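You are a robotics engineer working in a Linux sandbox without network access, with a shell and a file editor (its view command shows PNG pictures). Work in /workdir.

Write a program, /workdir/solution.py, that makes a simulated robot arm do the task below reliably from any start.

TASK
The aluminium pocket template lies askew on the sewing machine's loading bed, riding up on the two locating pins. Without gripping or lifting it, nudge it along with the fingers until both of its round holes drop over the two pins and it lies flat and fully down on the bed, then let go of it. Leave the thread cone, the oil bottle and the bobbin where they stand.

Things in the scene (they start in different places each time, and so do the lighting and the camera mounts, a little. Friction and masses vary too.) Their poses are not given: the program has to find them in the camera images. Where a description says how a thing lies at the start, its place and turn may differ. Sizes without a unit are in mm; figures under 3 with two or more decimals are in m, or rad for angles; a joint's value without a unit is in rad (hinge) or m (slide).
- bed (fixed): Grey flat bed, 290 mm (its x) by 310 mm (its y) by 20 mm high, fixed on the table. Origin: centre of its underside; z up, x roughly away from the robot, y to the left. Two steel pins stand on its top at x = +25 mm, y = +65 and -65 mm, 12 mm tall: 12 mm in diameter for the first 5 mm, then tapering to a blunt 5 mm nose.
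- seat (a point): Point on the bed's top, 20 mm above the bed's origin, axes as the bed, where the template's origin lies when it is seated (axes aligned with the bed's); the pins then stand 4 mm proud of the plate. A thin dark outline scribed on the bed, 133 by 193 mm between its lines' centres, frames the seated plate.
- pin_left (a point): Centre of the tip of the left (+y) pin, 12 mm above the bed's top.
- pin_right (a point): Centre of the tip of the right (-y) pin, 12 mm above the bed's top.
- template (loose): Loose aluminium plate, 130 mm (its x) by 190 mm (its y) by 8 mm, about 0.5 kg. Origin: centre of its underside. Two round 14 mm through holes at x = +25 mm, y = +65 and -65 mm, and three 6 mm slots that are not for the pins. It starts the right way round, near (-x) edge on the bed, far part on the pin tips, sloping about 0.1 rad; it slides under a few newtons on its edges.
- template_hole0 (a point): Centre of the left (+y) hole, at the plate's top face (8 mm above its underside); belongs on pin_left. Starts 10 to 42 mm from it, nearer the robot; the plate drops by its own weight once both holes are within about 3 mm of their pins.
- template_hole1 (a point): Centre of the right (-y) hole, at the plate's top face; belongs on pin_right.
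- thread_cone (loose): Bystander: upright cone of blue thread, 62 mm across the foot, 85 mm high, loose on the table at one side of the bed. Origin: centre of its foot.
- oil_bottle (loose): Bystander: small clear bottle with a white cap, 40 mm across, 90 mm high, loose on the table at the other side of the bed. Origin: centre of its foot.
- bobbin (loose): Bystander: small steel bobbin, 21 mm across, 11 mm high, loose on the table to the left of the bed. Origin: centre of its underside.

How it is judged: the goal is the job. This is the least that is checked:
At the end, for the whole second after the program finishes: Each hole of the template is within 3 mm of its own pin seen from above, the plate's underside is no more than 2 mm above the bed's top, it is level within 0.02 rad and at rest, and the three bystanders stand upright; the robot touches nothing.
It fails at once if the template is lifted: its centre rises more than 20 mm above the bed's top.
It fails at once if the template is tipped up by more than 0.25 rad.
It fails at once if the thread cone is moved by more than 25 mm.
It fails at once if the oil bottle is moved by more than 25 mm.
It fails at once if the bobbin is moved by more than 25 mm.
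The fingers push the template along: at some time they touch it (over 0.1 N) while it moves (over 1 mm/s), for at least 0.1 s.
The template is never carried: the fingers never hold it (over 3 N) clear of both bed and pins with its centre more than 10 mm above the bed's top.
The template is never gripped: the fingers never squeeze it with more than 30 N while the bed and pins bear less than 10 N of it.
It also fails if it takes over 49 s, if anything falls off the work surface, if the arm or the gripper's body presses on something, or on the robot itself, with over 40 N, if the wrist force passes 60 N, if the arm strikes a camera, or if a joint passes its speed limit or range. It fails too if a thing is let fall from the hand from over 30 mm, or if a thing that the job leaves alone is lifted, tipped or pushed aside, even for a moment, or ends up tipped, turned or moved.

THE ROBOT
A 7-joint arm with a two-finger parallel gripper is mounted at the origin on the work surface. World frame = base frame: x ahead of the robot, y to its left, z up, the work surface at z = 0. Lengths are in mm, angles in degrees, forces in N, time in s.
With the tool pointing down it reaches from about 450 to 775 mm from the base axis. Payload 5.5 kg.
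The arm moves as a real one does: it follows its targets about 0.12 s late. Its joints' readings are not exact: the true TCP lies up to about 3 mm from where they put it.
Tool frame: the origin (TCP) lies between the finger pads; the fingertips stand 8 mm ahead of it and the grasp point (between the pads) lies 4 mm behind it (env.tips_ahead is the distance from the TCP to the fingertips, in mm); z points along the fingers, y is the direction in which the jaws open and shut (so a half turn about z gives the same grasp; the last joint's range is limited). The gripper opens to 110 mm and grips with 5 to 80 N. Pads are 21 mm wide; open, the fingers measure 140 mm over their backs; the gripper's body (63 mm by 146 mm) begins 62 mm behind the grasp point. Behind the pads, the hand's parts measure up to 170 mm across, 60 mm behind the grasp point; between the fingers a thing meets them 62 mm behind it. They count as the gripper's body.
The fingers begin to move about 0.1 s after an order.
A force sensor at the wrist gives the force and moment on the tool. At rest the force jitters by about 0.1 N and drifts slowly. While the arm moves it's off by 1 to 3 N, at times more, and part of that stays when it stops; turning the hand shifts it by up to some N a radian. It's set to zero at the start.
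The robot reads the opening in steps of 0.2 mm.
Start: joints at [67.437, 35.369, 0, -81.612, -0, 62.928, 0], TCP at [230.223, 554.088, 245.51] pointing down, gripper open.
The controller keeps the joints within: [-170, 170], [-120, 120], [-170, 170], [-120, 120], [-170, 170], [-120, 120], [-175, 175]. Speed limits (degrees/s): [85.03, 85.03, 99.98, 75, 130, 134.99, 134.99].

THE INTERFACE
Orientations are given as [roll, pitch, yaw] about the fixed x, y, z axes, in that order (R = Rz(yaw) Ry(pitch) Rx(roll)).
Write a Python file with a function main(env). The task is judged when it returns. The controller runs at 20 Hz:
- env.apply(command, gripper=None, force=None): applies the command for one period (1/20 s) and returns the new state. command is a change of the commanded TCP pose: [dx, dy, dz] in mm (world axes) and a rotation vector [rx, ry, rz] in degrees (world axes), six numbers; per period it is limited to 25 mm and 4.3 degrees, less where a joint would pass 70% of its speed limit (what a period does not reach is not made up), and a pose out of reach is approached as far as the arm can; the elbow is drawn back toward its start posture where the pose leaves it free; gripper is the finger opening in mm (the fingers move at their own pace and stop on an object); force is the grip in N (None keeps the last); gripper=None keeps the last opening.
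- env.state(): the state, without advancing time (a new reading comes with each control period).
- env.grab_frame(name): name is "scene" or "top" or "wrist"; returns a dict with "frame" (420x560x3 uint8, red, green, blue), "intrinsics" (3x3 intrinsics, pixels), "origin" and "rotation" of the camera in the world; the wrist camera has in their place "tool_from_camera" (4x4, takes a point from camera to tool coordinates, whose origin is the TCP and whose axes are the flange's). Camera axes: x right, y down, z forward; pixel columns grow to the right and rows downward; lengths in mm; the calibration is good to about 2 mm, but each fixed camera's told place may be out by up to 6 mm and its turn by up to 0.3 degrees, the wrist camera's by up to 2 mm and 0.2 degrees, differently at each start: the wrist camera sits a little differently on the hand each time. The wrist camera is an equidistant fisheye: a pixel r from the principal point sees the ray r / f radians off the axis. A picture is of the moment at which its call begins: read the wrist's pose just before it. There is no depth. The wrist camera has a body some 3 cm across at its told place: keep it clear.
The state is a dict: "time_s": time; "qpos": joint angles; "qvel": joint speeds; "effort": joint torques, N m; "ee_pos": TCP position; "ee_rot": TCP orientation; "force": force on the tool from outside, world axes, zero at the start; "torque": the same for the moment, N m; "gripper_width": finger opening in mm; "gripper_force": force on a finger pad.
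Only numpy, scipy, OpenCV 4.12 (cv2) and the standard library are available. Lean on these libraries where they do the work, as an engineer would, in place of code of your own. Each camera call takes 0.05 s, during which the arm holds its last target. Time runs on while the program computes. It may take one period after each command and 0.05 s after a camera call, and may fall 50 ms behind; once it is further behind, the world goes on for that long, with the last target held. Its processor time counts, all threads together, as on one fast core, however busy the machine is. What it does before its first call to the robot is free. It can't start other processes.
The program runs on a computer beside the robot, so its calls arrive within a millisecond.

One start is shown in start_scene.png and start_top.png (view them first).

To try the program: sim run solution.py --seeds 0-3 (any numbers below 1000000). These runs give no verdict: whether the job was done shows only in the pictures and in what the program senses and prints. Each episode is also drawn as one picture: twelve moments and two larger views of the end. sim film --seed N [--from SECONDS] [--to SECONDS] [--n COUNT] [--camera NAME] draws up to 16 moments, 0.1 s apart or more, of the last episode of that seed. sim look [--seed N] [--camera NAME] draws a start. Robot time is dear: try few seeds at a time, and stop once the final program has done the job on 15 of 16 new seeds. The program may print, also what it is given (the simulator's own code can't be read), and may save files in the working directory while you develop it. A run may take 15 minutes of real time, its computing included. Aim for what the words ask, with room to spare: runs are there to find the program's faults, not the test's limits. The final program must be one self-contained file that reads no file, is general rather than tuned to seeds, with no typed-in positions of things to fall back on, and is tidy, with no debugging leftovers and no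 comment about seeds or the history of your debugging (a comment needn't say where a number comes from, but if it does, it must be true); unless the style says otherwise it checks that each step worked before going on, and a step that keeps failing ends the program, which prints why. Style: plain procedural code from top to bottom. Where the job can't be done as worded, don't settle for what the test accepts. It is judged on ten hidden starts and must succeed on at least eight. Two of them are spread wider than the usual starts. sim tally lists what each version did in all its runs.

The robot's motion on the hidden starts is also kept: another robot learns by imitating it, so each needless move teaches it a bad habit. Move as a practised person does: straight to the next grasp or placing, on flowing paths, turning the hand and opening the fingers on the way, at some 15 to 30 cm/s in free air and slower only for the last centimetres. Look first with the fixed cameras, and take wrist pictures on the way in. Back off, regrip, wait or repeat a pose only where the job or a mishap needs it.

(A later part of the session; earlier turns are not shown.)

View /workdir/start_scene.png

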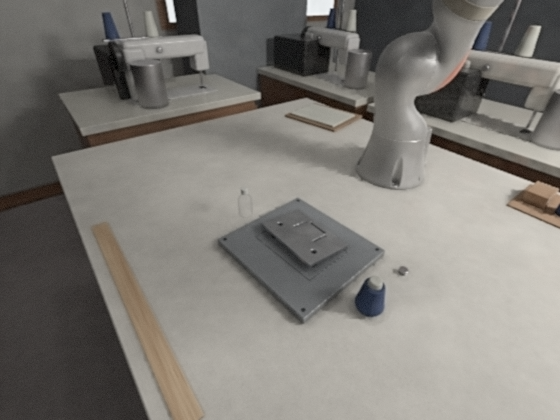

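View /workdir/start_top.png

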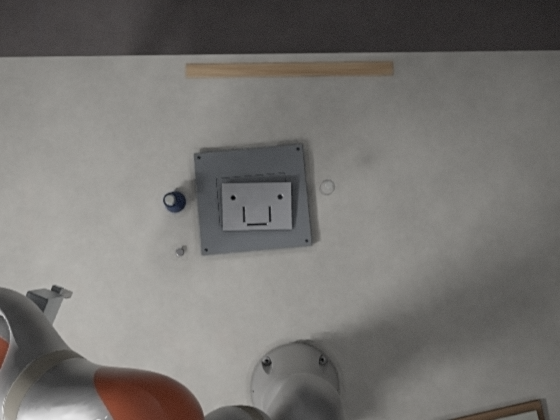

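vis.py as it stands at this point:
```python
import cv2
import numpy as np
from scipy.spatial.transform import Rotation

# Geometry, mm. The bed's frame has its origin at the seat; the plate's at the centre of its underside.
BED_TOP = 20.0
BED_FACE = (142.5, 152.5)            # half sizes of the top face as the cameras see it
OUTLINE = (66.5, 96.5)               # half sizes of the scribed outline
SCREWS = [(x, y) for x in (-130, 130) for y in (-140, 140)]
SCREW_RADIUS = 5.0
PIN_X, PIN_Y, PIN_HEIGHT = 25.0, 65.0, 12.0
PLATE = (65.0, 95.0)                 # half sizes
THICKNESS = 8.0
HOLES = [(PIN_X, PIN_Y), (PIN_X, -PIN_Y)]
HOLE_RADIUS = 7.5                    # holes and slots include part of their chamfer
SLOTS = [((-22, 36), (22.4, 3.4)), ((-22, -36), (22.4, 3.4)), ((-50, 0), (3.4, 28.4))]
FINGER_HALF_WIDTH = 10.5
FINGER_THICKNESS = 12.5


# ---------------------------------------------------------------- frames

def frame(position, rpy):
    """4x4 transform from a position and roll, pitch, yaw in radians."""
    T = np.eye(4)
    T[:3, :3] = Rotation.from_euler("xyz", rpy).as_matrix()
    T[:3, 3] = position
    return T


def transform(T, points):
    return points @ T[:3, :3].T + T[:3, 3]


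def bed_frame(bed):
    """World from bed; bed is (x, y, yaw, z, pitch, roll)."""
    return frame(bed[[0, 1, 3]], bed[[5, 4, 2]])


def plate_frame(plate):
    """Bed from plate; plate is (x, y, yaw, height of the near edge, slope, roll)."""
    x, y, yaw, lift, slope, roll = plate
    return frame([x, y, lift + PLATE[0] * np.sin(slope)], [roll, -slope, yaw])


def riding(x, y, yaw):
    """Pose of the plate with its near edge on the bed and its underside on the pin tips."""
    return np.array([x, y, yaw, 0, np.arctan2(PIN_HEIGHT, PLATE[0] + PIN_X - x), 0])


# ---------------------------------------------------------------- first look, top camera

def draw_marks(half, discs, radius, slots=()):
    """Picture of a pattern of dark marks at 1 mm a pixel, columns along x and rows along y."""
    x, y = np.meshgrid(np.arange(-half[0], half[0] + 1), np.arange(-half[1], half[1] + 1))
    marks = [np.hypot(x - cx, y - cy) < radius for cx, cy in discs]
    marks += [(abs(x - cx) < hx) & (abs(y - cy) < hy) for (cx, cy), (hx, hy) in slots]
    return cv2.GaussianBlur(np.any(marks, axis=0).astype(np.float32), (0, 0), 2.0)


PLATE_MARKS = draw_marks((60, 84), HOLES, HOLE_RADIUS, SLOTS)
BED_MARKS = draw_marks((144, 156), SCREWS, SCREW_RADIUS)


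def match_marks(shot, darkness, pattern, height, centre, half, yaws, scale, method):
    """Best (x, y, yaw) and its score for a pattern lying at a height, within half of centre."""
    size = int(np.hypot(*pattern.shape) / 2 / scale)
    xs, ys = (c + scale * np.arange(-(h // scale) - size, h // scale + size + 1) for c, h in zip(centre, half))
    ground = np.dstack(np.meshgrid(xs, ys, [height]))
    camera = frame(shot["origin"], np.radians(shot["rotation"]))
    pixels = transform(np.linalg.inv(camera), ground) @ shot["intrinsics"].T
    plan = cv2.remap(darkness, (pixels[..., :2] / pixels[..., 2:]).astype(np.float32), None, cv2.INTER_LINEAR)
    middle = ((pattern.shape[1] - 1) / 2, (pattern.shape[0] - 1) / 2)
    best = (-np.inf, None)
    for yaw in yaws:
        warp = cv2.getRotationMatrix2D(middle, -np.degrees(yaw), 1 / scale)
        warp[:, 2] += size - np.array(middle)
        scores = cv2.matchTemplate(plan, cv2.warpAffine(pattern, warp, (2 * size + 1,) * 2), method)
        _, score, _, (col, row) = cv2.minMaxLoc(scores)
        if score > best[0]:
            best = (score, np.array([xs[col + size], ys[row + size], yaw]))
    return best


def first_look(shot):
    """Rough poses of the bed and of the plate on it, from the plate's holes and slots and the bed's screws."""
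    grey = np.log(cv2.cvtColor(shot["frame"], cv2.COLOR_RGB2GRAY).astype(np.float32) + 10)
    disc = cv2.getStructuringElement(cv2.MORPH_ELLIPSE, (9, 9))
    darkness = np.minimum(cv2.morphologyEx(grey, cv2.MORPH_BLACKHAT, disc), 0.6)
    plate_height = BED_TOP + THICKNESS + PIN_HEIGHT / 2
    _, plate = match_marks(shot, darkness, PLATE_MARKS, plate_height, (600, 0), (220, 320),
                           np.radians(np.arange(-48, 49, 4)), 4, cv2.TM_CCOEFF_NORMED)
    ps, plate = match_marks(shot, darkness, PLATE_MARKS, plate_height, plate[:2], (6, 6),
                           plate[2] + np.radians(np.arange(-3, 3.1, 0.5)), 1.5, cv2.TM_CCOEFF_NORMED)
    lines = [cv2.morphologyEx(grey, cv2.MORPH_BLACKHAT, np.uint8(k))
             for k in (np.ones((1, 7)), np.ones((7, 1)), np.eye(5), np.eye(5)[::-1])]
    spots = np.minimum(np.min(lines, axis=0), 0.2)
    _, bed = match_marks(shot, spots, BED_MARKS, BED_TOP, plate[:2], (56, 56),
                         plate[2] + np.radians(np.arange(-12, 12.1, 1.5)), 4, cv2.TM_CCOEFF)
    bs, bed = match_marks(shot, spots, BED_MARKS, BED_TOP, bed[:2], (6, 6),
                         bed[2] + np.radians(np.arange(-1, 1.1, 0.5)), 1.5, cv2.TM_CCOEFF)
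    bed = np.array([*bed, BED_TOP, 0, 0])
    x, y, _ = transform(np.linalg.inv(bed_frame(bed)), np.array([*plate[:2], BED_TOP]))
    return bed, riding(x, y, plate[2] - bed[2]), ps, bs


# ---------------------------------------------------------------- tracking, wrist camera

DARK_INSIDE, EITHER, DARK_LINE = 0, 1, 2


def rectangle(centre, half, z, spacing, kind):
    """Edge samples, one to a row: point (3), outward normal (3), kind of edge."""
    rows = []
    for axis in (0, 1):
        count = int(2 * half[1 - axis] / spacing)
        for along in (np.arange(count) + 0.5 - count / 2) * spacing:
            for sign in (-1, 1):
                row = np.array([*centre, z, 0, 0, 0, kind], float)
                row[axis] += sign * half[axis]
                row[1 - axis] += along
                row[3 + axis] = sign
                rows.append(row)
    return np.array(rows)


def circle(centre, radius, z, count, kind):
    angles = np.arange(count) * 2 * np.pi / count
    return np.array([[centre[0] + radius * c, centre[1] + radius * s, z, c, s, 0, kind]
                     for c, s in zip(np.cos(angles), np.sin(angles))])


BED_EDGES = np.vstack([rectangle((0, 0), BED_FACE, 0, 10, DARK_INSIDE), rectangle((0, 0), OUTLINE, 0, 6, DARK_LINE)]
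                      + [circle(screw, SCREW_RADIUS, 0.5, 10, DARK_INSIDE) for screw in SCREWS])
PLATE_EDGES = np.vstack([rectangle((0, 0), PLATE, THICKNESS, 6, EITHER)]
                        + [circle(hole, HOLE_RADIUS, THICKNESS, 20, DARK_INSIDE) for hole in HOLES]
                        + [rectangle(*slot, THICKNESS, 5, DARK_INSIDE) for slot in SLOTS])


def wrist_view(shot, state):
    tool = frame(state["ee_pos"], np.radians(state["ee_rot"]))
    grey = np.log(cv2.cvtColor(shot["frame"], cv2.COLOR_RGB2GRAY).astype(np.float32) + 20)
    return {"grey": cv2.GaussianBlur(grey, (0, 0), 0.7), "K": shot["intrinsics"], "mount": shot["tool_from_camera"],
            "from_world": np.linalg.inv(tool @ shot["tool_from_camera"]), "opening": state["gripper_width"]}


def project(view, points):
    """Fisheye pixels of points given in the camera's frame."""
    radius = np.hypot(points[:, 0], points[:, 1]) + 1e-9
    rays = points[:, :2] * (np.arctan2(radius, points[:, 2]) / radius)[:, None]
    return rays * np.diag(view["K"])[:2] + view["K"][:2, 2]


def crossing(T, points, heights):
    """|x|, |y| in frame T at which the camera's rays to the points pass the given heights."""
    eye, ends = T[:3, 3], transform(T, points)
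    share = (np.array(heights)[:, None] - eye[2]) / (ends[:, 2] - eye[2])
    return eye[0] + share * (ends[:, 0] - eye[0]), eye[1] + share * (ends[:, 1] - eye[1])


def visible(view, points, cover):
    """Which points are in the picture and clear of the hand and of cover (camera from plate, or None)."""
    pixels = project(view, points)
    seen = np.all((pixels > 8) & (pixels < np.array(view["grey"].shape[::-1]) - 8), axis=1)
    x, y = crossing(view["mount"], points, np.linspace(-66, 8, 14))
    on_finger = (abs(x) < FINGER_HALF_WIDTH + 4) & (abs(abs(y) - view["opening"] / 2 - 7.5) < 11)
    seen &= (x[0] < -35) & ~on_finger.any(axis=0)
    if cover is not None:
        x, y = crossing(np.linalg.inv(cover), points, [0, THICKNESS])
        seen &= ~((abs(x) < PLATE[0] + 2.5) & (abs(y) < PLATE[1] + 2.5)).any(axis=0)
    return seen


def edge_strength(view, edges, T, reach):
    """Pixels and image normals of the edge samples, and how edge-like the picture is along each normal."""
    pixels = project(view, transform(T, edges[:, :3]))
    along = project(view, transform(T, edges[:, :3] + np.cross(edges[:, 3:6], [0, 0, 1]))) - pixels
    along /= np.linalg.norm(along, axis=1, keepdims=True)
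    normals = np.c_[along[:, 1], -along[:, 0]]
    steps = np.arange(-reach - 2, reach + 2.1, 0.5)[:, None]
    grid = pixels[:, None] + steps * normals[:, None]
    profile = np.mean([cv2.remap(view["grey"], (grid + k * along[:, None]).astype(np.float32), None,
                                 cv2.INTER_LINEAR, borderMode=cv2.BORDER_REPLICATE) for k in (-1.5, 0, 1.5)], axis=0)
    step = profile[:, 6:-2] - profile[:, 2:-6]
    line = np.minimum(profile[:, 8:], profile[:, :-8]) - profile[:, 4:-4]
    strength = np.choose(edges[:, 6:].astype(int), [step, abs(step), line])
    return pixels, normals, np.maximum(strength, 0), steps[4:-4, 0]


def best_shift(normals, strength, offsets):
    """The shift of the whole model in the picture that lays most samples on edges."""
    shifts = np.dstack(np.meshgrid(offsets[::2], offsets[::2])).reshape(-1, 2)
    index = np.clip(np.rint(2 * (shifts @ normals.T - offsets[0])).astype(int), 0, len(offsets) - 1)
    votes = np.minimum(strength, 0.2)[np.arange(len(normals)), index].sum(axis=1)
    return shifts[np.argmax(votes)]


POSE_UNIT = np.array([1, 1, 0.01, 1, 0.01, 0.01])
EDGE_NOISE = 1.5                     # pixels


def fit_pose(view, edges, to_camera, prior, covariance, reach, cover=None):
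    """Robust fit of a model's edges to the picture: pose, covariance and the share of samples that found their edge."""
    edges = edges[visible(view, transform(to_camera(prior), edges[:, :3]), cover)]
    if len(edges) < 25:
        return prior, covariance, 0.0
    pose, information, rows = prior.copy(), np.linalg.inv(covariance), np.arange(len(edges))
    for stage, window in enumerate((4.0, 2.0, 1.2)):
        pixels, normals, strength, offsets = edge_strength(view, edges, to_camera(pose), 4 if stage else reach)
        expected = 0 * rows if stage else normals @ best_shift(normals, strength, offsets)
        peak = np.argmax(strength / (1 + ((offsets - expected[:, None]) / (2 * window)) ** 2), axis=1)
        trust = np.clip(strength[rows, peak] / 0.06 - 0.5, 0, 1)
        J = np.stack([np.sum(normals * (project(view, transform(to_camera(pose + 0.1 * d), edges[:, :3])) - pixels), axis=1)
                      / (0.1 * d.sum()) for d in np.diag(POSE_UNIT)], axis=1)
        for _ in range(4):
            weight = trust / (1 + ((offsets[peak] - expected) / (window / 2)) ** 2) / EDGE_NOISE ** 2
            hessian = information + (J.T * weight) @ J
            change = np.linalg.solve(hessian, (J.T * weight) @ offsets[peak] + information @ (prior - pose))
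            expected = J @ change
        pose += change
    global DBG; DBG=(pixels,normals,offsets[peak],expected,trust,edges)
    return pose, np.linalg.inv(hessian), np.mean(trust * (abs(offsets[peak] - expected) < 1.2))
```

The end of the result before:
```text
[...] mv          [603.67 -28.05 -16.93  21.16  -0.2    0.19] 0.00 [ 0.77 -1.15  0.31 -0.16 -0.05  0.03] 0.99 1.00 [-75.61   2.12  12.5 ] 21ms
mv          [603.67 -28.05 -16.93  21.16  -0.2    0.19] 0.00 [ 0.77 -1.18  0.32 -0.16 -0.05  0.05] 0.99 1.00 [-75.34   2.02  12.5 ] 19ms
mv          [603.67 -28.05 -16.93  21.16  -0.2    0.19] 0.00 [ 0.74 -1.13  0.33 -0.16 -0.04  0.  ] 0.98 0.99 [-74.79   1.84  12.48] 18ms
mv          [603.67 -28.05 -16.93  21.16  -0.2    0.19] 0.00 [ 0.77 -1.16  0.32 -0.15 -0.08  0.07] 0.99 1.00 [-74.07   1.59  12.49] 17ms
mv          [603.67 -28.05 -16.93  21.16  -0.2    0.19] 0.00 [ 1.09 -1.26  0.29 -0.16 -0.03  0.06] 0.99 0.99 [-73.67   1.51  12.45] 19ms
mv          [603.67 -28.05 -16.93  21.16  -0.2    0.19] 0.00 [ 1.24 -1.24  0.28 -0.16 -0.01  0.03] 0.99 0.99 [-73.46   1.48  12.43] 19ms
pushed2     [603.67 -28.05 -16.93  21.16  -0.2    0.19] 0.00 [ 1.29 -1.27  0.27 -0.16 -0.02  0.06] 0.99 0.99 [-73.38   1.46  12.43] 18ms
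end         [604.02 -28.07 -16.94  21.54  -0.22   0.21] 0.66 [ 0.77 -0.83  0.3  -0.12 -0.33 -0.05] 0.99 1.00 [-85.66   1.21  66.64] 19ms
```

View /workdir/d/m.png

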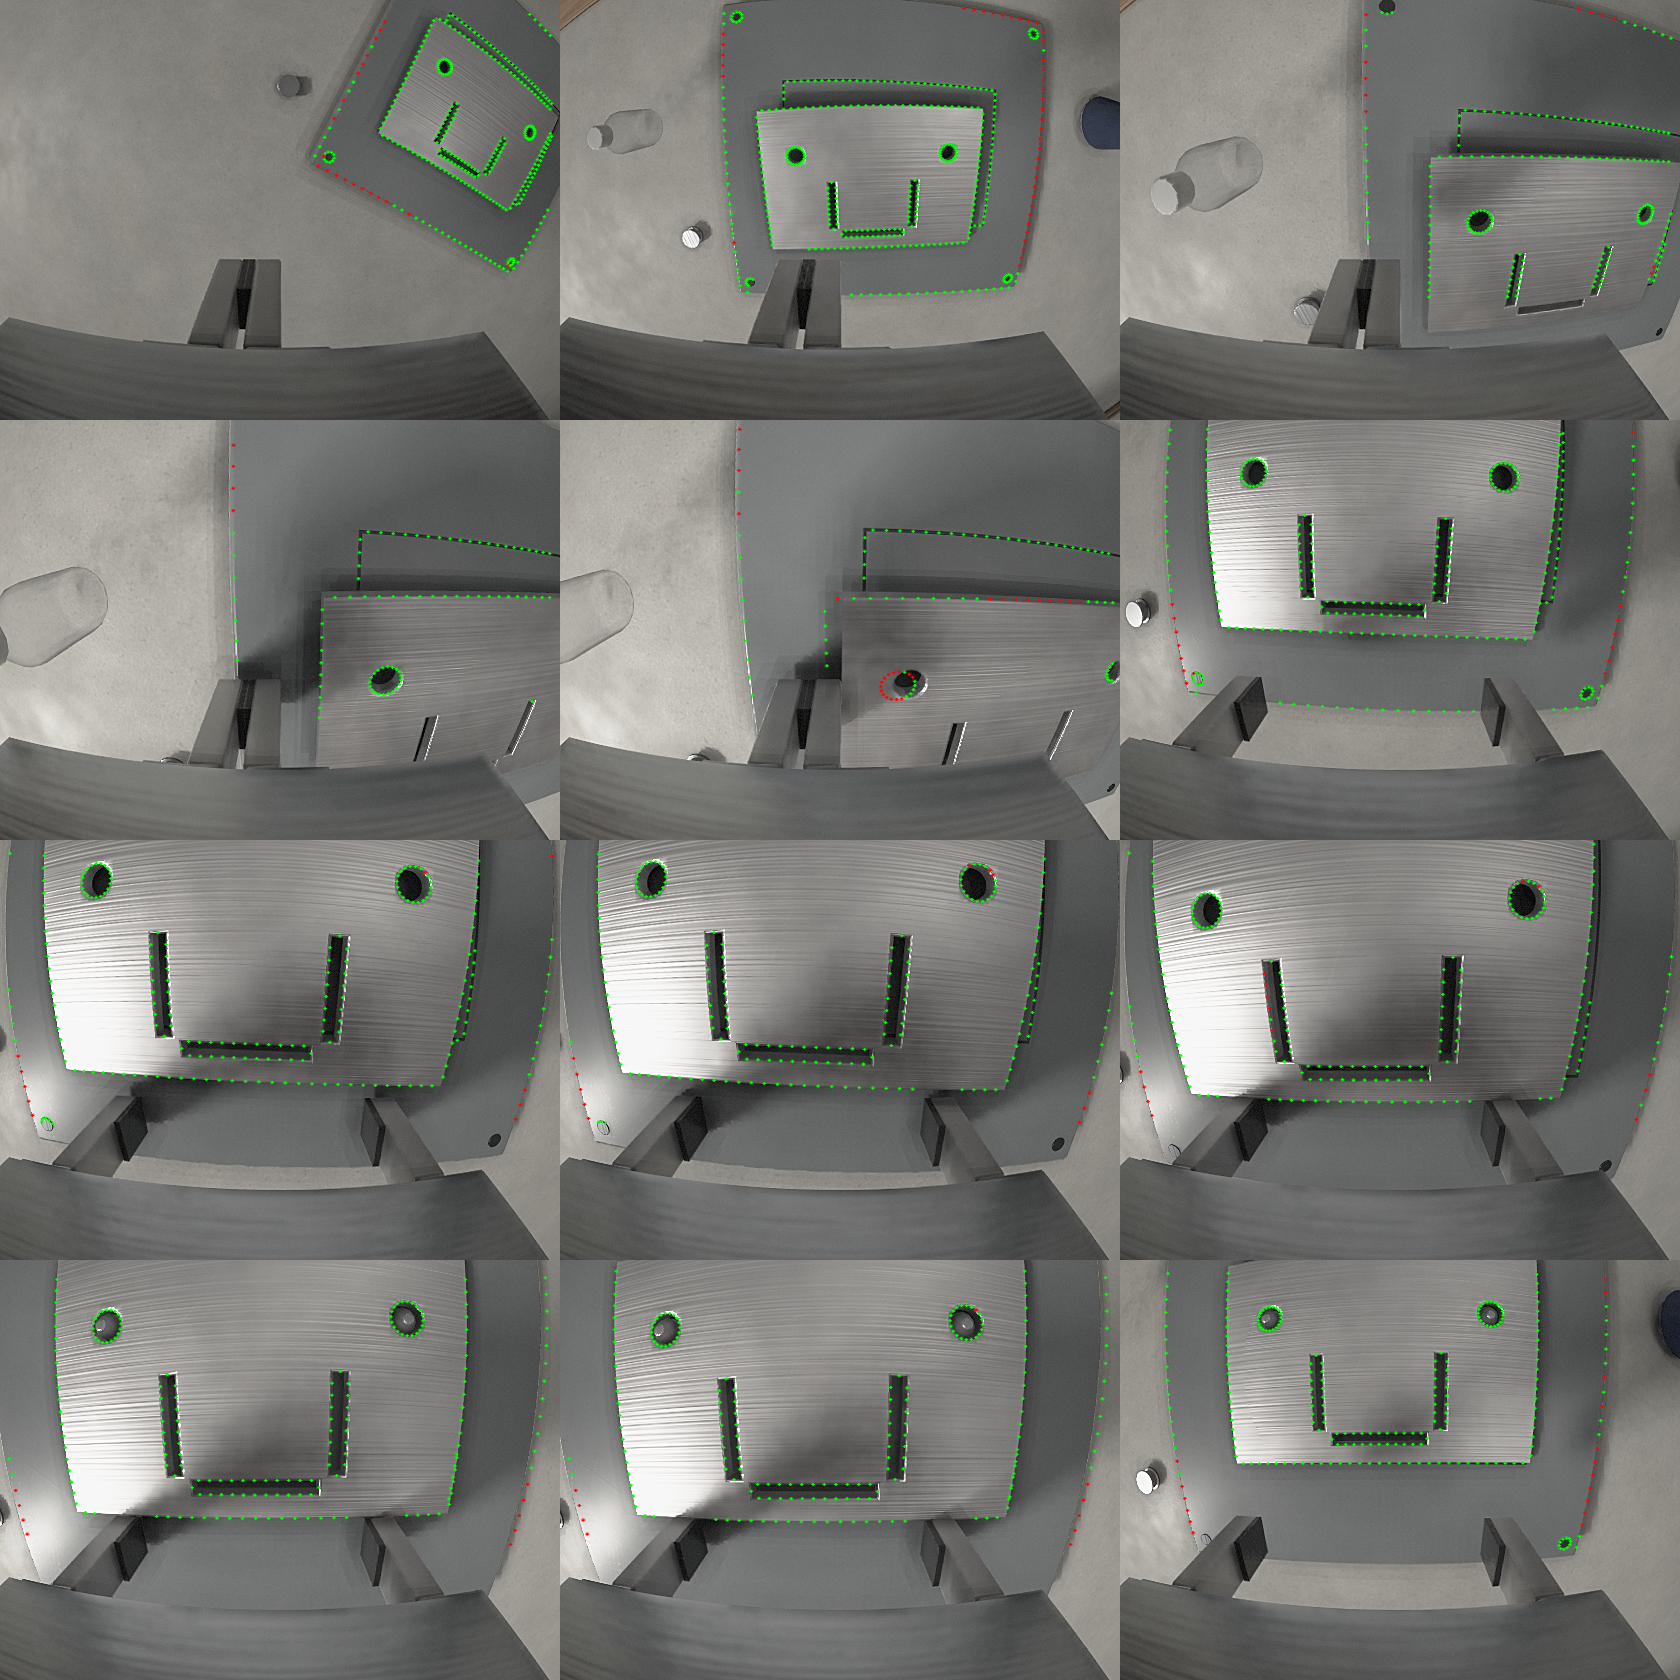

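```bash
cd /workdir; cat > solution.py <<'E'
"""Nudge the pocket template over its two locating pins.

The top camera finds the bed and the plate; the wrist camera follows both from the approach on.
The two open fingers push the plate's near edge, which squares it, and steer it sideways by friction.
If it lies further to one side than they can steer, the shut fingers first nudge it in from that side.
Lengths are in mm, angles in radians, forces in N.
"""
import cv2
import numpy as np
from scipy.interpolate import BSpline
from scipy.spatial.transform import Rotation

# The bed's frame has its origin at the seat, the plate's at the centre of its underside.
BED_TOP = 20.0
BED_FACE = (142.5, 152.5)            # half sizes of the top face as the cameras see it
OUTLINE = (66.5, 96.5)               # half sizes of the scribed outline
SCREWS = [(x, y) for x in (-130, 130) for y in (-140, 140)]
SCREW_RADIUS = 5.0
PIN_X, PIN_Y, PIN_HEIGHT = 25.0, 65.0, 12.0
PLATE = (65.0, 95.0)                 # half sizes
THICKNESS = 8.0
HOLES = [(PIN_X, PIN_Y), (PIN_X, -PIN_Y)]
HOLE_RADIUS = 7.5                    # holes and slots include part of their chamfer
SLOTS = [((-22, 36), (22.4, 3.4)), ((-22, -36), (22.4, 3.4)), ((-50, 0), (3.4, 28.4))]

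FINGER_HALF_WIDTH, FINGER_THICKNESS = 10.5, 15.0
OPEN, SHUT = 110.0, 2.0
NEAR, LEFT, RIGHT = 0, 1, -1         # the edge of the plate that is pushed

PERIOD = 0.05
FREE_SPEED, PUSH_SPEED, CREEP_SPEED = 280.0, 30.0, 8.0
ACCELERATION = 700.0
PLANNED_STEER, MAX_STEER = 0.5, 0.75  # sideways travel per unit of forward travel
BUMP_FORCE, STALL_FORCE = 12.0, 7.0
MAX_STROKES = 5
LAST_START = 38.0                    # s: a stroke begun later might not end in time

DARK_INSIDE, EITHER, DARK_LINE = 0, 1, 2
POSE_STEP = np.array([0.1, 0.1, 0.001, 0.1, 0.001, 0.001])
EDGE_NOISE = 1.5                     # pixels
BED_SPREAD = np.diag([8, 8, 0.02, 2, 0.004, 0.004]) ** 2
BED_DRIFT = np.diag([0.1, 0.1, 0.0003, 0.1, 0.0003, 0.0003]) ** 2
PLATE_SPREAD = np.diag([3, 3, 0.03, 0.3, 0.02, 0.01]) ** 2
FAIR_FIT, GOOD_FIT = 0.65, 0.9       # share of the edge samples that find their edge


# ---------------------------------------------------------------- frames

def frame(position, rpy):
    T = np.eye(4)
    T[:3, :3] = Rotation.from_euler("xyz", rpy).as_matrix()
    T[:3, 3] = position
    return T


def transform(T, points):
    return np.asarray(points) @ T[:3, :3].T + T[:3, 3]


def bed_frame(bed):
    """World from bed; bed is (x, y, yaw, z, pitch, roll)."""
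    return frame(bed[[0, 1, 3]], bed[[5, 4, 2]])


def plate_frame(plate):
    """Bed from plate; plate is (x, y, yaw, height of the near edge, slope, roll)."""
    x, y, yaw, lift, slope, roll = plate
    return frame([x, y, lift + PLATE[0] * np.sin(slope)], [roll, -slope, yaw])


def riding(x, y, yaw):
    """Pose of the plate with its near edge on the bed and its underside on the pin tips."""
    return np.array([x, y, yaw, 0, np.arctan2(PIN_HEIGHT, PLATE[0] + PIN_X - x), 0])


def near_edge_y(plate):
    return plate[1] - PLATE[0] * np.sin(plate[2])


def seated(plate):
    """Whether both holes are round their pins and the plate is down and level."""
    holes = transform(plate_frame(plate), np.c_[HOLES, [0, 0]])
    return (np.linalg.norm(holes[:, :2] - HOLES, axis=1).max() < 2.8
            and holes[:, 2].max() < 1.5 and np.hypot(*plate[4:]) < 0.015)


# ---------------------------------------------------------------- first look, top camera

def draw_marks(half, discs, radius, slots=()):
    """Picture of a pattern of dark marks at 1 mm a pixel, columns along x and rows along y."""
    x, y = np.meshgrid(np.arange(-half[0], half[0] + 1), np.arange(-half[1], half[1] + 1))
    marks = [np.hypot(x - cx, y - cy) < radius for cx, cy in discs]
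    marks += [(abs(x - cx) < hx) & (abs(y - cy) < hy) for (cx, cy), (hx, hy) in slots]
    return cv2.GaussianBlur(np.any(marks, axis=0).astype(np.float32), (0, 0), 2.0)


PLATE_MARKS = draw_marks((60, 84), HOLES, HOLE_RADIUS, SLOTS)
BED_MARKS = draw_marks((144, 156), SCREWS, SCREW_RADIUS)


def match_marks(shot, darkness, pattern, height, guess, half, turns, scale):
    """Score and (x, y, yaw) of a pattern lying at a height, searched round a guess at scale mm a pixel."""
    size = int(np.hypot(*pattern.shape) / 2 / scale)
    xs, ys = (c + scale * np.arange(-(h // scale) - size, h // scale + size + 1) for c, h in zip(guess, half))
    camera = frame(shot["origin"], np.radians(shot["rotation"]))
    pixels = transform(np.linalg.inv(camera), np.dstack(np.meshgrid(xs, ys, [height]))) @ shot["intrinsics"].T
    plan = cv2.remap(darkness, (pixels[..., :2] / pixels[..., 2:]).astype(np.float32), None, cv2.INTER_LINEAR)
    middle = ((pattern.shape[1] - 1) / 2, (pattern.shape[0] - 1) / 2)
    matches = []
    for yaw in guess[2] + np.radians(turns):
        warp = cv2.getRotationMatrix2D(middle, -np.degrees(yaw), 1 / scale)
        warp[:, 2] += size - np.array(middle)
        scores = cv2.matchTemplate(plan, cv2.warpAffine(pattern, warp, (2 * size + 1,) * 2), cv2.TM_CCOEFF_NORMED)
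        _, score, _, (col, row) = cv2.minMaxLoc(scores)
        matches.append((score, (xs[col + size], ys[row + size], yaw)))
    return max(matches)


def first_look(shot):
    """Rough poses of the bed and of the plate on it, from the plate's holes and slots and the bed's screws."""
    grey = np.log(cv2.cvtColor(shot["frame"], cv2.COLOR_RGB2GRAY).astype(np.float32) + 10)
    disc = cv2.getStructuringElement(cv2.MORPH_ELLIPSE, (9, 9))
    marks = np.minimum(cv2.morphologyEx(grey, cv2.MORPH_BLACKHAT, disc), 0.6)
    height = BED_TOP + THICKNESS + PIN_HEIGHT / 2
    # The first search covers the work surface within reach ahead of the robot.
    _, plate = match_marks(shot, marks, PLATE_MARKS, height, (600, 0, 0), (220, 320), np.arange(-44, 45, 4), 4)
    score, plate = match_marks(shot, marks, PLATE_MARKS, height, plate, (6, 6), np.arange(-3, 3.1, 0.5), 1.5)
    if score < 0.4:
        raise RuntimeError("the top camera does not show the template")

    # A screw is darker than its surroundings in every direction; shadows and edges are not.
    bars = (np.ones((1, 7)), np.ones((7, 1)), np.eye(5), np.eye(5)[::-1])
    spots = np.min([cv2.morphologyEx(grey, cv2.MORPH_BLACKHAT, np.uint8(bar)) for bar in bars], axis=0)
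    spots = np.minimum(spots, 0.2)
    _, bed = match_marks(shot, spots, BED_MARKS, BED_TOP, plate, (56, 56), np.arange(-12, 12.1, 1.5), 4)
    score, bed = match_marks(shot, spots, BED_MARKS, BED_TOP, bed, (6, 6), np.arange(-1, 1.1, 0.5), 1.5)
    if score < 0.05:
        raise RuntimeError("the top camera does not show the bed")
    bed = np.array([*bed, BED_TOP, 0, 0])
    x, y, _ = transform(np.linalg.inv(bed_frame(bed)), [*plate[:2], BED_TOP])
    return bed, riding(x, y, plate[2] - bed[2])


# ---------------------------------------------------------------- tracking, wrist camera

def rectangle(centre, half, z, spacing, kind):
    """Edge samples, one to a row: point (3), outward normal (3), kind of edge."""
    rows = []
    for axis in (0, 1):
        count = int(2 * half[1 - axis] / spacing)
        for along in (np.arange(count) + 0.5 - count / 2) * spacing:
            for sign in (-1, 1):
                row = np.array([*centre, z, 0, 0, 0, kind], float)
                row[axis] += sign * half[axis]
                row[1 - axis] += along
                row[3 + axis] = sign
                rows.append(row)
    return np.array(rows)


def circle(centre, radius, z, count):
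    """Edge samples round a dark disc, as in rectangle."""
    angles = np.arange(count) * 2 * np.pi / count
    return np.array([[centre[0] + radius * c, centre[1] + radius * s, z, c, s, 0, DARK_INSIDE]
                     for c, s in zip(np.cos(angles), np.sin(angles))])


BED_EDGES = np.vstack([rectangle((0, 0), BED_FACE, 0, 10, DARK_INSIDE), rectangle((0, 0), OUTLINE, 0, 6, DARK_LINE)]
                      + [circle(screw, SCREW_RADIUS, 0.5, 10) for screw in SCREWS])
PLATE_EDGES = np.vstack([rectangle((0, 0), PLATE, THICKNESS, 6, EITHER)]
                        + [circle(hole, HOLE_RADIUS, THICKNESS, 20) for hole in HOLES]
                        + [rectangle(*slot, THICKNESS, 5, DARK_INSIDE) for slot in SLOTS])


def project(view, points):
    """Fisheye pixels of points given in the camera's frame."""
    radius = np.hypot(points[:, 0], points[:, 1]) + 1e-9
    rays = points[:, :2] * (np.arctan2(radius, points[:, 2]) / radius)[:, None]
    return rays * np.diag(view["intrinsics"])[:2] + view["intrinsics"][:2, 2]


def crossing(T, points, heights):
    """x and y at which the rays to the points pass the given heights; T takes the camera's frame to theirs."""
    eye, ends = T[:3, 3], transform(T, points)
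    share = (np.array(heights)[:, None] - eye[2]) / (ends[:, 2] - eye[2])
    return eye[0] + share * (ends[:, 0] - eye[0]), eye[1] + share * (ends[:, 1] - eye[1])


def visible(view, points, cover):
    """Which points are in the picture and hidden neither by the hand nor by cover (camera from plate, or None)."""
    pixels = project(view, points)
    seen = np.all((pixels > 8) & (pixels < np.array(view["grey"].shape[::-1]) - 8), axis=1)
    x, y = crossing(view["tool_from_camera"], points, np.linspace(-66, 8, 14))    # from the body to the fingertips
    past_body = x[0] < -35
    on_finger = ((abs(x) < FINGER_HALF_WIDTH + 4)
                 & (abs(abs(y) - (view["opening"] + FINGER_THICKNESS) / 2) < FINGER_THICKNESS / 2 + 4))
    seen &= past_body & ~on_finger.any(axis=0)
    if cover is not None:
        x, y = crossing(np.linalg.inv(cover), points, [0, THICKNESS])
        seen &= ~((abs(x) < PLATE[0] + 2.5) & (abs(y) < PLATE[1] + 2.5)).any(axis=0)
    return seen


def edge_strength(view, edges, T, reach):
    """Pixels and image normals of the samples, and how edge-like the picture is at offsets along each normal."""
    pixels = project(view, transform(T, edges[:, :3]))
    along = project(view, transform(T, edges[:, :3] + np.cross(edges[:, 3:6], [0, 0, 1]))) - pixels
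    along /= np.linalg.norm(along, axis=1, keepdims=True)
    normals = np.c_[along[:, 1], -along[:, 0]]
    offsets = np.arange(-reach - 2, reach + 2.1, 0.5)
    grid = pixels[:, None] + offsets[:, None] * normals[:, None]
    profile = np.mean([cv2.remap(view["grey"], (grid + k * along[:, None]).astype(np.float32), None,
                                 cv2.INTER_LINEAR, borderMode=cv2.BORDER_REPLICATE) for k in (-1.5, 0, 1.5)], axis=0)
    step = profile[:, 6:-2] - profile[:, 2:-6]
    line = np.minimum(profile[:, 8:], profile[:, :-8]) - profile[:, 4:-4]
    strength = np.choose(edges[:, 6:].astype(int), [step, abs(step), line])
    return pixels, normals, np.maximum(strength, 0), offsets[4:-4]


def best_shift(normals, strength, offsets):
    """The shift of the whole model in the picture that lays most samples on edges."""
    shifts = np.dstack(np.meshgrid(offsets[::3], offsets[::3])).reshape(-1, 2)
    index = np.clip(np.rint(2 * (shifts @ normals.T - offsets[0])).astype(int), 0, len(offsets) - 1)
    votes = np.minimum(strength, 0.2)[np.arange(len(normals)), index].sum(axis=1)
    return shifts[np.argmax(votes)]


def fit_pose(view, edges, to_camera, prior, covariance, reach, cover=None):
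    """Robust fit of a model's edges, searched up to reach pixels away: its quality, the pose and its covariance."""
    edges = edges[visible(view, transform(to_camera(prior), edges[:, :3]), cover)]
    if len(edges) < 40:
        return 0.0, prior, covariance
    pose, information, rows = prior.copy(), np.linalg.inv(covariance), np.arange(len(edges))
    for stage, window in enumerate((4.0, 2.0, 1.2)):
        pixels, normals, strength, offsets = edge_strength(view, edges, to_camera(pose), 4 if stage else reach)
        expected = np.zeros(len(edges)) if stage else normals @ best_shift(normals, strength, offsets)
        peak = np.argmax(strength / (1 + ((offsets - expected[:, None]) / (2 * window)) ** 2), axis=1)
        found, trust = offsets[peak], np.clip(strength[rows, peak] / 0.06 - 0.5, 0, 1)
        moved = [project(view, transform(to_camera(pose + step), edges[:, :3])) for step in np.diag(POSE_STEP)]
        jacobian = np.sum((moved - pixels) * normals, axis=2).T / POSE_STEP
        for _ in range(4):
            weighted = jacobian.T * trust / (1 + (2 * (found - expected) / window) ** 2) / EDGE_NOISE ** 2
            hessian = information + weighted @ jacobian
            change = np.linalg.solve(hessian, weighted @ found + information @ (prior - pose))
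            expected = jacobian @ change
        pose += change
    return np.mean(trust * (abs(found - expected) < 1.2)), pose, np.linalg.inv(hessian)


def look(env, job, pushing=False):
    """Take a wrist picture and update the poses of bed and plate. Returns whether the plate was found."""
    state = env.state()
    view = env.grab_frame("wrist")
    grey = np.log(cv2.cvtColor(view["frame"], cv2.COLOR_RGB2GRAY).astype(np.float32) + 20)
    view = dict(view, grey=cv2.GaussianBlur(grey, (0, 0), 0.7), opening=state["gripper_width"])
    from_world = np.linalg.inv(frame(state["ee_pos"], np.radians(state["ee_rot"])) @ view["tool_from_camera"])

    quality, bed, covariance = fit_pose(
        view, BED_EDGES, lambda pose: from_world @ bed_frame(pose), job["bed"], job["bed_covariance"] + BED_DRIFT,
        3 if job["bed_seen"] else 21, from_world @ bed_frame(job["bed"]) @ plate_frame(job["plate"]))
    if quality > 0.55:
        job.update(bed=bed, bed_covariance=covariance, bed_seen=True)
    if not job["bed_seen"]:
        return False

    hand = in_bed(job, state["ee_pos"])
    last = job["plate"]
    x, y = last[:2] + (hand - job["seen_from"])[:2] * pushing
    guesses = [(riding(x, y, last[2]), 12), (np.zeros(6), 3), (last, 6),
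               (riding(x, y, last[2] + 0.04), 12), (riding(x, y, last[2] - 0.04), 12)]
    if seated(last):
        guesses.insert(0, (last, 3))
    from_bed = from_world @ bed_frame(job["bed"])
    best = FAIR_FIT
    for guess, reach in guesses:
        quality, plate, _ = fit_pose(view, PLATE_EDGES, lambda pose: from_bed @ plate_frame(pose),
                                     guess, PLATE_SPREAD, reach)
        if quality > best:
            best = quality
            job.update(plate=plate, seen_from=hand, seen_at=state["time_s"])
        if best > GOOD_FIT:
            break
    return best > FAIR_FIT


# ---------------------------------------------------------------- motion

def in_bed(job, position):
    return transform(np.linalg.inv(bed_frame(job["bed"])), position)


def in_world(job, points):
    return transform(bed_frame(job["bed"]), points)


def command(env, job, position, yaw, opening=None):
    """One control period toward a position, with the hand pointing down and its camera facing along yaw."""
    rotation = Rotation.from_euler("xyz", [np.pi, 0, np.pi + yaw])
    turn = (rotation * job["rotation"].inv()).as_rotvec(degrees=True)
    state = env.apply(np.r_[position - job["position"], turn], opening)
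    job.update(position=position, rotation=rotation, yaw=yaw)
    return state


def curve(controls):
    """Points of the smooth path with these control points, and the distance along it to each."""
    knots = np.r_[0, 0, np.linspace(0, 1, len(controls) - 1), 1, 1]
    points = BSpline(knots, controls, 2)(np.linspace(0, 1, 300))
    return points, np.r_[0, np.cumsum(np.linalg.norm(np.diff(points, axis=0), axis=1))]


def glide(env, job, route, opening, end_speed):
    """Follow route(), whose control points shift with what the wrist camera sees on the way.

    The hand turns square to the bed and the fingers take up the opening as it goes.
    Returns False if the hand bumps into something or is about to come down by a plate it has not seen.
    """
    state = env.state()
    start, start_yaw, start_opening = job["position"], job["yaw"], state["gripper_width"]
    start_force = np.linalg.norm(state["force"])
    controls = np.vstack([start, route()])
    progress, speed, tick = 0.0, 0.0, 0
    while progress < 1:
        controls += np.clip(np.vstack([start, route()]) - controls, -2, 2)
        points, distance = curve(controls)
        left = (1 - progress) * distance[-1]
        over_bed = np.linalg.norm(in_bed(job, job["position"])[:2]) < 280
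        # A picture holds the arm for a period, which the steps before and after it make up.
        period = PERIOD * (1.5 if over_bed and tick % 4 < 2 else 1)
        speed = min(FREE_SPEED, speed + ACCELERATION * period, end_speed + 3.5 * left)
        # The elbow's speed limit caps how fast the hand may move toward or away from the base.
        here = min(np.searchsorted(distance, progress * distance[-1]), len(points) - 2)
        outward = np.diff(np.linalg.norm(points[here:here + 2, :2], axis=1))[0] / np.diff(distance)[here]
        step = min(speed * period, 9 * abs(np.sin(np.radians(state["qpos"][3]))) / max(abs(outward), 0.1))
        progress = min(1.0, progress + step / distance[-1])
        position = np.array([np.interp(progress * distance[-1], distance, axis) for axis in points.T])
        yaw = np.interp(progress, [0, 0.8], [start_yaw, job["bed"][2]])
        state = command(env, job, position, yaw, np.interp(progress, [0.3, 0.7], [start_opening, opening]))
        if np.linalg.norm(state["force"]) > start_force + BUMP_FORCE:
            print("the hand bumped into something")
            return False
        if over_bed and tick % 4 == 0:
            look(env, job)
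        if left < 60 and job["seen_at"] is None:
            raise RuntimeError("the wrist camera does not show the template on the bed")
        tick += 1
    return True


def choose_edge(plate):
    """The near edge, unless the plate is further to one side than a push from there can steer it."""
    aside = max(plate[1], near_edge_y(plate), key=abs)
    if abs(aside) > 2.5 + PLANNED_STEER * max(-plate[0] - 5, 0):
        return LEFT if aside > 0 else RIGHT
    return NEAR


def push_direction(edge):
    return np.array([1.0, 0, 0] if edge == NEAR else [0, -edge, 0])


def touch_point(env, plate, edge):
    """Where the TCP stands, in the bed's frame, when the fingers just touch this edge of the plate."""
    x, y, yaw = plate[:3]
    if edge == NEAR:
        # Set off to one side, the fingers keep the plate's centre between them on a slanting push.
        aside = np.clip(near_edge_y(plate), -15, 15)
        lead = OPEN / 2 * abs(yaw) + FINGER_THICKNESS * abs(yaw) + aside * yaw + THICKNESS * plate[4]
        return np.array([x - PLATE[0] - FINGER_HALF_WIDTH - lead, near_edge_y(plate) + aside, 3.5 + env.tips_ahead])
    reach = PLATE[1] + SHUT / 2 + FINGER_THICKNESS + FINGER_HALF_WIDTH * abs(yaw)
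    return np.array([x, y + edge * reach, plate_frame(plate)[2, 3] + 2.5 + env.tips_ahead])


def way_out(job):
    """Control points, in the world, that take the fingers off the edge they pushed and up over the plate."""
    back = in_bed(job, job["position"]) - 7 * push_direction(job["edge"])
    return in_world(job, [back, [*back[:2], 50]])


def way_in(env, job, edge, start, departure):
    """Control points, in the world, down to just short of an edge of the plate."""
    touch, direction = touch_point(env, job["plate"], edge), push_direction(edge)
    foot = touch - 12 * direction
    landing = in_world(job, [foot + [0, 0, 16], foot, touch - 3.5 * direction])
    if departure is not None:
        return np.vstack([departure, in_world(job, [*foot[:2], 50]), landing])
    # From afar the hand swings round the base and stays above the bystanders until it is over the bed.
    above = in_world(job, [*foot[:2], 135])
    radii = np.linalg.norm([start[:2], above[:2]], axis=1)
    bisector = start[:2] / radii[0] + above[:2] / radii[1]
    swing = np.r_[bisector * 2 * radii.mean() / (bisector @ bisector), (start[2] + above[2]) / 2]
    return np.vstack([swing, above + 0.35 * (swing - above), above, landing])


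def push(env, job, edge):
    """Push an edge, watching the plate, until it is in line with the pins, drops over them or stalls."""
    direction = push_direction(edge)
    limit = touch_point(env, np.zeros(6), edge) @ direction + 3
    start_force = env.state()["force"]
    for tick in range(100):
        hand = in_bed(job, job["position"])
        # The plate will follow whatever the hand has been told to do since the last picture.
        plate = job["plate"] + np.r_[(hand - job["seen_from"])[:2], 0, 0, 0, 0]
        left = min(-plate[:2] @ direction[:2], limit - hand @ direction)
        if seated(job["plate"]) or (left < 0.1 and (edge != NEAR or tick % 2)):
            if edge != NEAR or seated(job["plate"]) or np.linalg.norm(hand - job["seen_from"]) < 0.2:
                return
        heading = direction.copy()
        if edge == NEAR:
            heading[1] = np.clip(-near_edge_y(plate) / max(left - 6, 3), -MAX_STEER, MAX_STEER)
        step = np.clip(left, 0, 1.5 * PERIOD * np.clip(3.5 * left, CREEP_SPEED, PUSH_SPEED))
        state = command(env, job, in_world(job, hand + step * heading), job["yaw"])
        if np.linalg.norm(state["force"] - start_force) > STALL_FORCE:
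            return
        if tick % 2 == 0:
            look(env, job, pushing=True)


def withdraw(env, job):
    """Take the fingers clear of the plate and look at it from there."""
    route = way_out(job) + [[0, 0, 0], [0, 0, 25]]
    glide(env, job, lambda: route, env.state()["gripper_width"], 20)
    if not any(look(env, job) for _ in range(3)):
        raise RuntimeError("the wrist camera has lost the template")


# ---------------------------------------------------------------- the job

def seat_template(env):
    bed, plate = first_look(env.grab_frame("top"))
    state = env.state()
    job = {"bed": bed, "bed_covariance": BED_SPREAD, "bed_seen": False,
           "plate": plate, "seen_from": np.zeros(3), "seen_at": None, "edge": None,
           "position": np.array(state["ee_pos"]), "yaw": np.radians(state["ee_rot"][2] % 360 - 180),
           "rotation": Rotation.from_euler("xyz", state["ee_rot"], degrees=True)}

    for _ in range(MAX_STROKES):
        if env.state()["time_s"] > LAST_START:
            break
        edge, start = choose_edge(job["plate"]), job["position"]
        departure = None if job["edge"] is None else way_out(job)
        job["edge"] = edge
        if glide(env, job, lambda: way_in(env, job, edge, start, departure), SHUT if edge else OPEN, PUSH_SPEED):
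            push(env, job, edge)
        if seated(job["plate"]):
            withdraw(env, job)
            if seated(job["plate"]):
                return
    withdraw(env, job)
    if not seated(job["plate"]):
        x, y, yaw, _, slope, _ = job["plate"]
        raise RuntimeError(f"the template will not drop: it is off by ({x:.1f}, {y:.1f}) mm, "
                           f"turned {yaw:.3f} rad and slopes {slope:.3f} rad")


def main(env):
    cv2.setNumThreads(1)
    try:
        seat_template(env)
        print("the template is seated")
    except RuntimeError as reason:
        print("stopped:", reason)
E
cat > harness.txt <<'E'

# ---- dev harness
import pickle, os, time
_main=main;_look=look;_fit=fit_pose;_push=push;_fl=first_look
Q=[];LOG=[];TR=[];FR=[]
def fit_pose(*a):
    r=_fit(*a);Q.append(round(float(r[0]),2));return r
def look(env,job,pushing=False):
    Q.clear();t=time.process_time();r=_look(env,job,pushing)
    LOG.append((FR[-1][1]['time_s'],pushing,job['edge'],job['bed'].copy(),job['plate'].copy(),in_bed(job,FR[-1][1]['ee_pos']),list(Q),time.process_time()-t,FR[-1][1]['force']));return r
def push(env,job,edge):
    a=job['plate'].copy();t=env.state()['time_s'];_push(env,job,edge);U=np.array([1,1,57.3,1,57.3,57.3])
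    print('push',edge,'%.1f-%.1f'%(t,env.state()['time_s']),np.round(a*U,1)[:3],'->',np.round(job['plate']*U,1))
def first_look(s):
    r=_fl(s);print('top',np.round(r[0][:3]*[1,1,57.3],1),np.round(r[1][:3]*[1,1,57.3],1));return r
class W:
    def __init__(s,e): s.e=e;s.tips_ahead=e.tips_ahead
    def state(s): return s.e.state()
    def apply(s,c,g=None,f=None):
        r=s.e.apply(c,g,f);TR.append((r,np.array(c)));return r
    def grab_frame(s,n):
        st=s.e.state();f=s.e.grab_frame(n);FR.append((n,st,f));return f
def main(env):
    np.set_printoptions(suppress=True)
    try: _main(W(env))
    finally:
        n='d/r%03d.pkl'%len([f for f in os.listdir('d') if f[0]=='r']);print(n,'end',np.round(LOG[-1][4]*[1,1,57.3,1,57.3,57.3],2) if LOG else '')
        pickle.dump((LOG,TR,FR),open(n,'wb'))
E
cat > show.py <<'E'
import pickle,sys,numpy as np
np.set_printoptions(precision=1,suppress=True,linewidth=220)
U=np.array([1,1,57.3,1,57.3,57.3])
for n in sys.argv[1:]:
    LOG,TR,FR=pickle.load(open('d/r%03d.pkl'%int(n),'rb'));print('==',n)
    for t,p,e,b,pl,h,q,dt,F in LOG:
        print('%.2f'%t,'P' if p else ' ',e,(b*U)[:4],pl*U,h,'rel %.1f %.1f'%(h[0]-pl[0],h[1]-pl[1]+65*pl[2]),q,'%.0fms'%(dt*1e3),F)
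E
(cat solution.py; echo "PLANNED_STEER,MAX_STEER=3,1.4"; cat harness.txt) > dev.py; sim run dev.py --seeds 21; python3 show.py 0
```

```text
seed 21: ran (10.3 s)
  peaks (forces smoothed over 0.04 s; joint_speed as a share of its limit): {'wrist_N': 7.89, 'joint_speed': 0.51}
  printed:
    top [462.5 -26.5 -14. ] [-22.3  23.3  -4. ]
    push 0 3.3-3.5 [-21.5  20.7  -3.6] -> [-21.1  20.7  -4.   -0.4   5.8  -0. ]
    push 0 4.3-4.7 [-19.1  18.2  -5.8] -> [-18.6  17.4  -6.4  -0.9   6.5  -0.1]
    push 0 5.5-5.8 [-12.1  15.4  -6.4] -> [-10.3  15.   -6.6  -0.4   6.8  -0. ]
    push 1 7.5-7.5 [-6.8 14.1 -6. ] -> [-6.8 14.1 -6.  -0.   6.5  0. ]
    push 1 8.2-8.2 [-7.1 14.1 -6.1] -> [-7.1 14.1 -6.1 -0.1  6.1  0.2]
    stopped: the template will not drop: it is off by (-6.8, 14.6) mm, turned -0.109 rad and slopes 0.106 rad
    d/r000.pkl end [-6.82 14.56 -6.26 -0.1   6.05  0.48]
seed 21 drawn, picture: /workdir/pics/film_4_21.png
1 run
== 0
1.70   0 [458.  -31.2 -14.6  20.7] [-21.9  21.7  -3.5  -0.1   5.8   0.2] [-107.3  253.2  164.5] rel -85.3 227.6 [0.91, 0.95] 17ms [ 0.5 -0.8 -0.1]
1.95   0 [458.  -31.3 -14.5  20.9] [-21.6  20.8  -3.8  -0.2   5.1   0. ] [-106.7  200.   157.4] rel -85.1 174.9 [0.93, 0.94] 13ms [ 1.1 -0.2 -0.7]
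2.20   0 [458.1 -31.4 -14.5  21.1] [-21.1  20.6  -3.9  -0.2   5.1  -0.1] [-108.3  145.9  150.1] rel -87.3 120.9 [0.92, 1.0] 18ms [-1.5 -0.4 -0.4]
2.45   0 [458.3 -31.4 -14.5  21.3] [-20.8  20.5  -3.8  -0.2   5.3  -0.2] [-95.7  97.9 144.4] rel -74.9 73.1 [0.95, 1.0] 27ms [-0.9  0.7  3.1]
2.70   0 [458.6 -31.6 -14.5  21.4] [-21.   20.6  -3.6  -0.3   5.6  -0.1] [-77.8  61.3 107.1] rel -56.9 36.6 [0.95, 0.95] 19ms [ 0.8 -4.1  3.3]
2.95   0 [458.6 -31.7 -14.5  21.4] [-21.3  20.8  -3.6  -0.4   5.6  -0.3] [-75.2  57.5  48.1] rel -53.8 32.7 [0.98, 0.93] 17ms [-0.8 -1.  -0.9]
3.20   0 [458.6 -31.7 -14.5  21.4] [-21.5  20.7  -3.6  -0.4   5.7  -0.2] [-72.9  57.4  21.8] rel -51.5 32.7 [0.0, 0.92] 15ms [-0.7 -0.8 -1. ]
3.35 P 0 [458.6 -31.8 -14.5  21.3] [-21.1  20.7  -4.   -0.4   5.8  -0. ] [-68.   57.5  18.9] rel -46.9 32.2 [0.95, 0.86, 0.14, 0.89, 0.82, 0.9] 39ms [-1.8 -0.1  1.5]
3.55   0 [458.6 -31.8 -14.5  21.3] [-19.7  18.5  -5.6  -0.6   6.2  -0.2] [-63.   56.4  18.8] rel -43.3 31.5 [0.92, 0.88, 0.18, 0.96] 27ms [-1.1  0.2  5.3]
3.80   0 [458.6 -31.9 -14.5  21.3] [-19.2  18.2  -5.7  -0.4   6.   -0.1] [-67.2  55.7  35. ] rel -48.0 31.1 [0.98, 0.97] 18ms [ 1.  -2.3 -3.2]
4.05   0 [458.6 -31.9 -14.5  21.3] [-19.1  18.2  -5.7  -0.3   5.9   0. ] [-74.8  57.3  39. ] rel -55.7 32.7 [1.0, 0.98] 16ms [-1.6 -1.1  0.8]
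4.30   0 [458.6 -31.9 -14.5  21.3] [-19.1  18.2  -5.8  -0.3   6.    0.1] [-70.8  57.3  20.2] rel -51.7 32.6 [0.0, 0.95] 14ms [ 0.1 -1.4 -0.7]
4.40 P 0 [458.6 -31.9 -14.5  21.3] [-19.2  18.2  -5.7  -0.6   6.2  -0.1] [-67.7  57.3  18.9] rel -48.5 32.7 [0.0, 0.9, 0.13, 0.9] 25ms [-0.3 -0.7 -0.1]
4.55 P 0 [458.7 -31.9 -14.5  21.2] [-18.6  17.4  -6.4  -0.9   6.5  -0.1] [-64.3  56.6  18.7] rel -45.7 32.0 [1.0, 0.87, 0.15, 0.95] 29ms [-2.5  0.3  3. ]
4.75   0 [458.7 -31.9 -14.5  21.2] [-12.9  15.6  -6.4  -0.3   6.5   0. ] [-58.3  55.   18.8] rel -45.4 32.1 [0.96, 0.88, 0.19, 0.57, 0.7, 0.83] 43ms [-0.4 -0.1  5.5]
5.00   0 [458.8 -31.9 -14.5  21.2] [-12.1  15.4  -6.4  -0.2   6.2   0.3] [-62.4  54.1  34.7] rel -50.3 31.5 [0.98, 0.96] 15ms [ 1.1 -1.9 -2.3]
5.25   0 [458.8 -31.9 -14.5  21.2] [-12.   15.4  -6.4  -0.1   6.1   0.3] [-68.5  55.4  37.6] rel -56.5 32.7 [1.0, 0.96] 16ms [-1.  -0.5 -0.5]
5.50   0 [458.8 -31.9 -14.5  21.2] [-12.1  15.4  -6.4  -0.2   6.2   0.5] [-64.   55.3  19.9] rel -51.9 32.7 [0.98, 0.92] 20ms [-0.2 -0.6 -0.7]
5.60 P 0 [458.8 -32.  -14.5  21.2] [-12.   15.4  -6.5  -0.3   6.6   0. ] [-61.2  55.3  18.9] rel -49.2 32.6 [0.98, 0.93] 18ms [-0.6 -0.6  0.2]
5.75 P 0 [458.8 -32.  -14.5  21.2] [-10.3  15.   -6.6  -0.4   6.8  -0. ] [-58.   54.7  18.7] rel -47.7 32.2 [0.99, 0.85, 0.16, 0.86, 0.86, 0.88] 31ms [-2.9  0.6  4.3]
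5.90   1 [458.8 -32.  -14.5  21.1] [-6.4 13.9 -6.4 -0.6  7.3 -0.1] [-53.7  53.6  18.8] rel -47.3 32.4 [0.92, 0.84, 0.21, 0.86, 0.85, 0.83] 34ms [-1.1 -0.4  5.5]
6.15   1 [458.9 -32.  -14.5  21.2] [-6.2 14.  -6.1 -0.1  6.6  0.3] [-57.5  53.6  34.7] rel -51.3 32.8 [0.97, 0.97] 12ms [-5.2 -3.2 -0.5]
6.40   1 [458.9 -31.9 -14.5  21.2] [-6.3 13.9 -6.  -0.2  6.5  0.2] [-36.7  77.6  54.8] rel -30.4 56.9 [0.92, 0.93] 18ms [-1.6 -0.4  0.1]
6.65   1 [458.8 -31.9 -14.5  21.1] [-6.6 14.1 -6.  -0.2  6.3  0.3] [-12.3 105.6  57.1] rel -5.7 84.8 [0.9, 0.94] 14ms [-0.4 -1.5 -0.3]
6.90   1 [458.7 -31.9 -14.5  21.2] [-6.9 14.4 -6.  -0.1  6.1  0.4] [ 12.6 134.4  55.9] rel 19.4 113.2 [0.75, 0.98] 18ms [-0.3 -0.5 -0.3]
7.15   1 [458.7 -31.9 -14.5  21.3] [-7.2 14.  -6.  -0.1  6.   0.4] [ 30.1 155.2  43. ] rel 37.3 134.3 [0.8, 0.99] 20ms [1.3 0.1 0.2]
7.40   1 [458.6 -31.9 -14.5  21.3] [-6.8 14.1 -6.  -0.   6.5  0. ] [ 30.3 150.8  25.4] rel 37.1 129.9 [0.76, 0.97] 13ms [ 0.2 -1.7 -0.6]
7.50   1 [458.6 -31.9 -14.5  21.4] [-6.7 14.1 -6.  -0.   6.5 -0. ] [ 30.4 148.1  24.4] rel 37.1 127.2 [0.71, 0.96] 15ms [-0.4 -2.8 -0.8]
7.75   1 [458.6 -31.9 -14.5  21.4] [-7.1 14.  -6.  -0.1  5.9  0.3] [ 30.4 153.8  39.8] rel 37.5 133.0 [0.73, 0.98] 15ms [-0.2 -1.   1.5]
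8.00   1 [458.6 -31.9 -14.5  21.4] [-7.1 14.1 -6.1 -0.1  6.1  0.2] [ 30.6 155.7  36.3] rel 37.8 134.7 [0.72, 1.0] 14ms [-0.3  0.   0.1]
8.25   1 [458.6 -31.9 -14.5  21.4] [-6.7 14.2 -6.  -0.   6.5  0. ] [ 30.4 148.8  24.8] rel 37.0 127.8 [0.75, 0.98] 17ms [-0.3 -2.7 -1.4]
8.50   1 [458.6 -31.9 -14.5  21.4] [-7.1 14.1 -6.  -0.1  5.9  0.3] [ 30.4 152.6  41.4] rel 37.5 131.7 [0.72, 0.99] 13ms [-0.3 -1.5 -1.2]
8.75   1 [458.6 -31.9 -14.4  21.5] [-7.  14.4 -6.2 -0.1  5.9  0.4] [ 30.6 154.3  69.5] rel 37.7 132.9 [0.76, 0.99] 11ms [-0.4 -0.9 -0.6]
8.95   1 [458.6 -31.9 -14.5  21.4] [-6.8 14.6 -6.3 -0.1  6.   0.5] [ 30.6 154.4  79.4] rel 37.4 132.7 [0.75, 1.0] 19ms [-0.1 -0.9  0.4]
```

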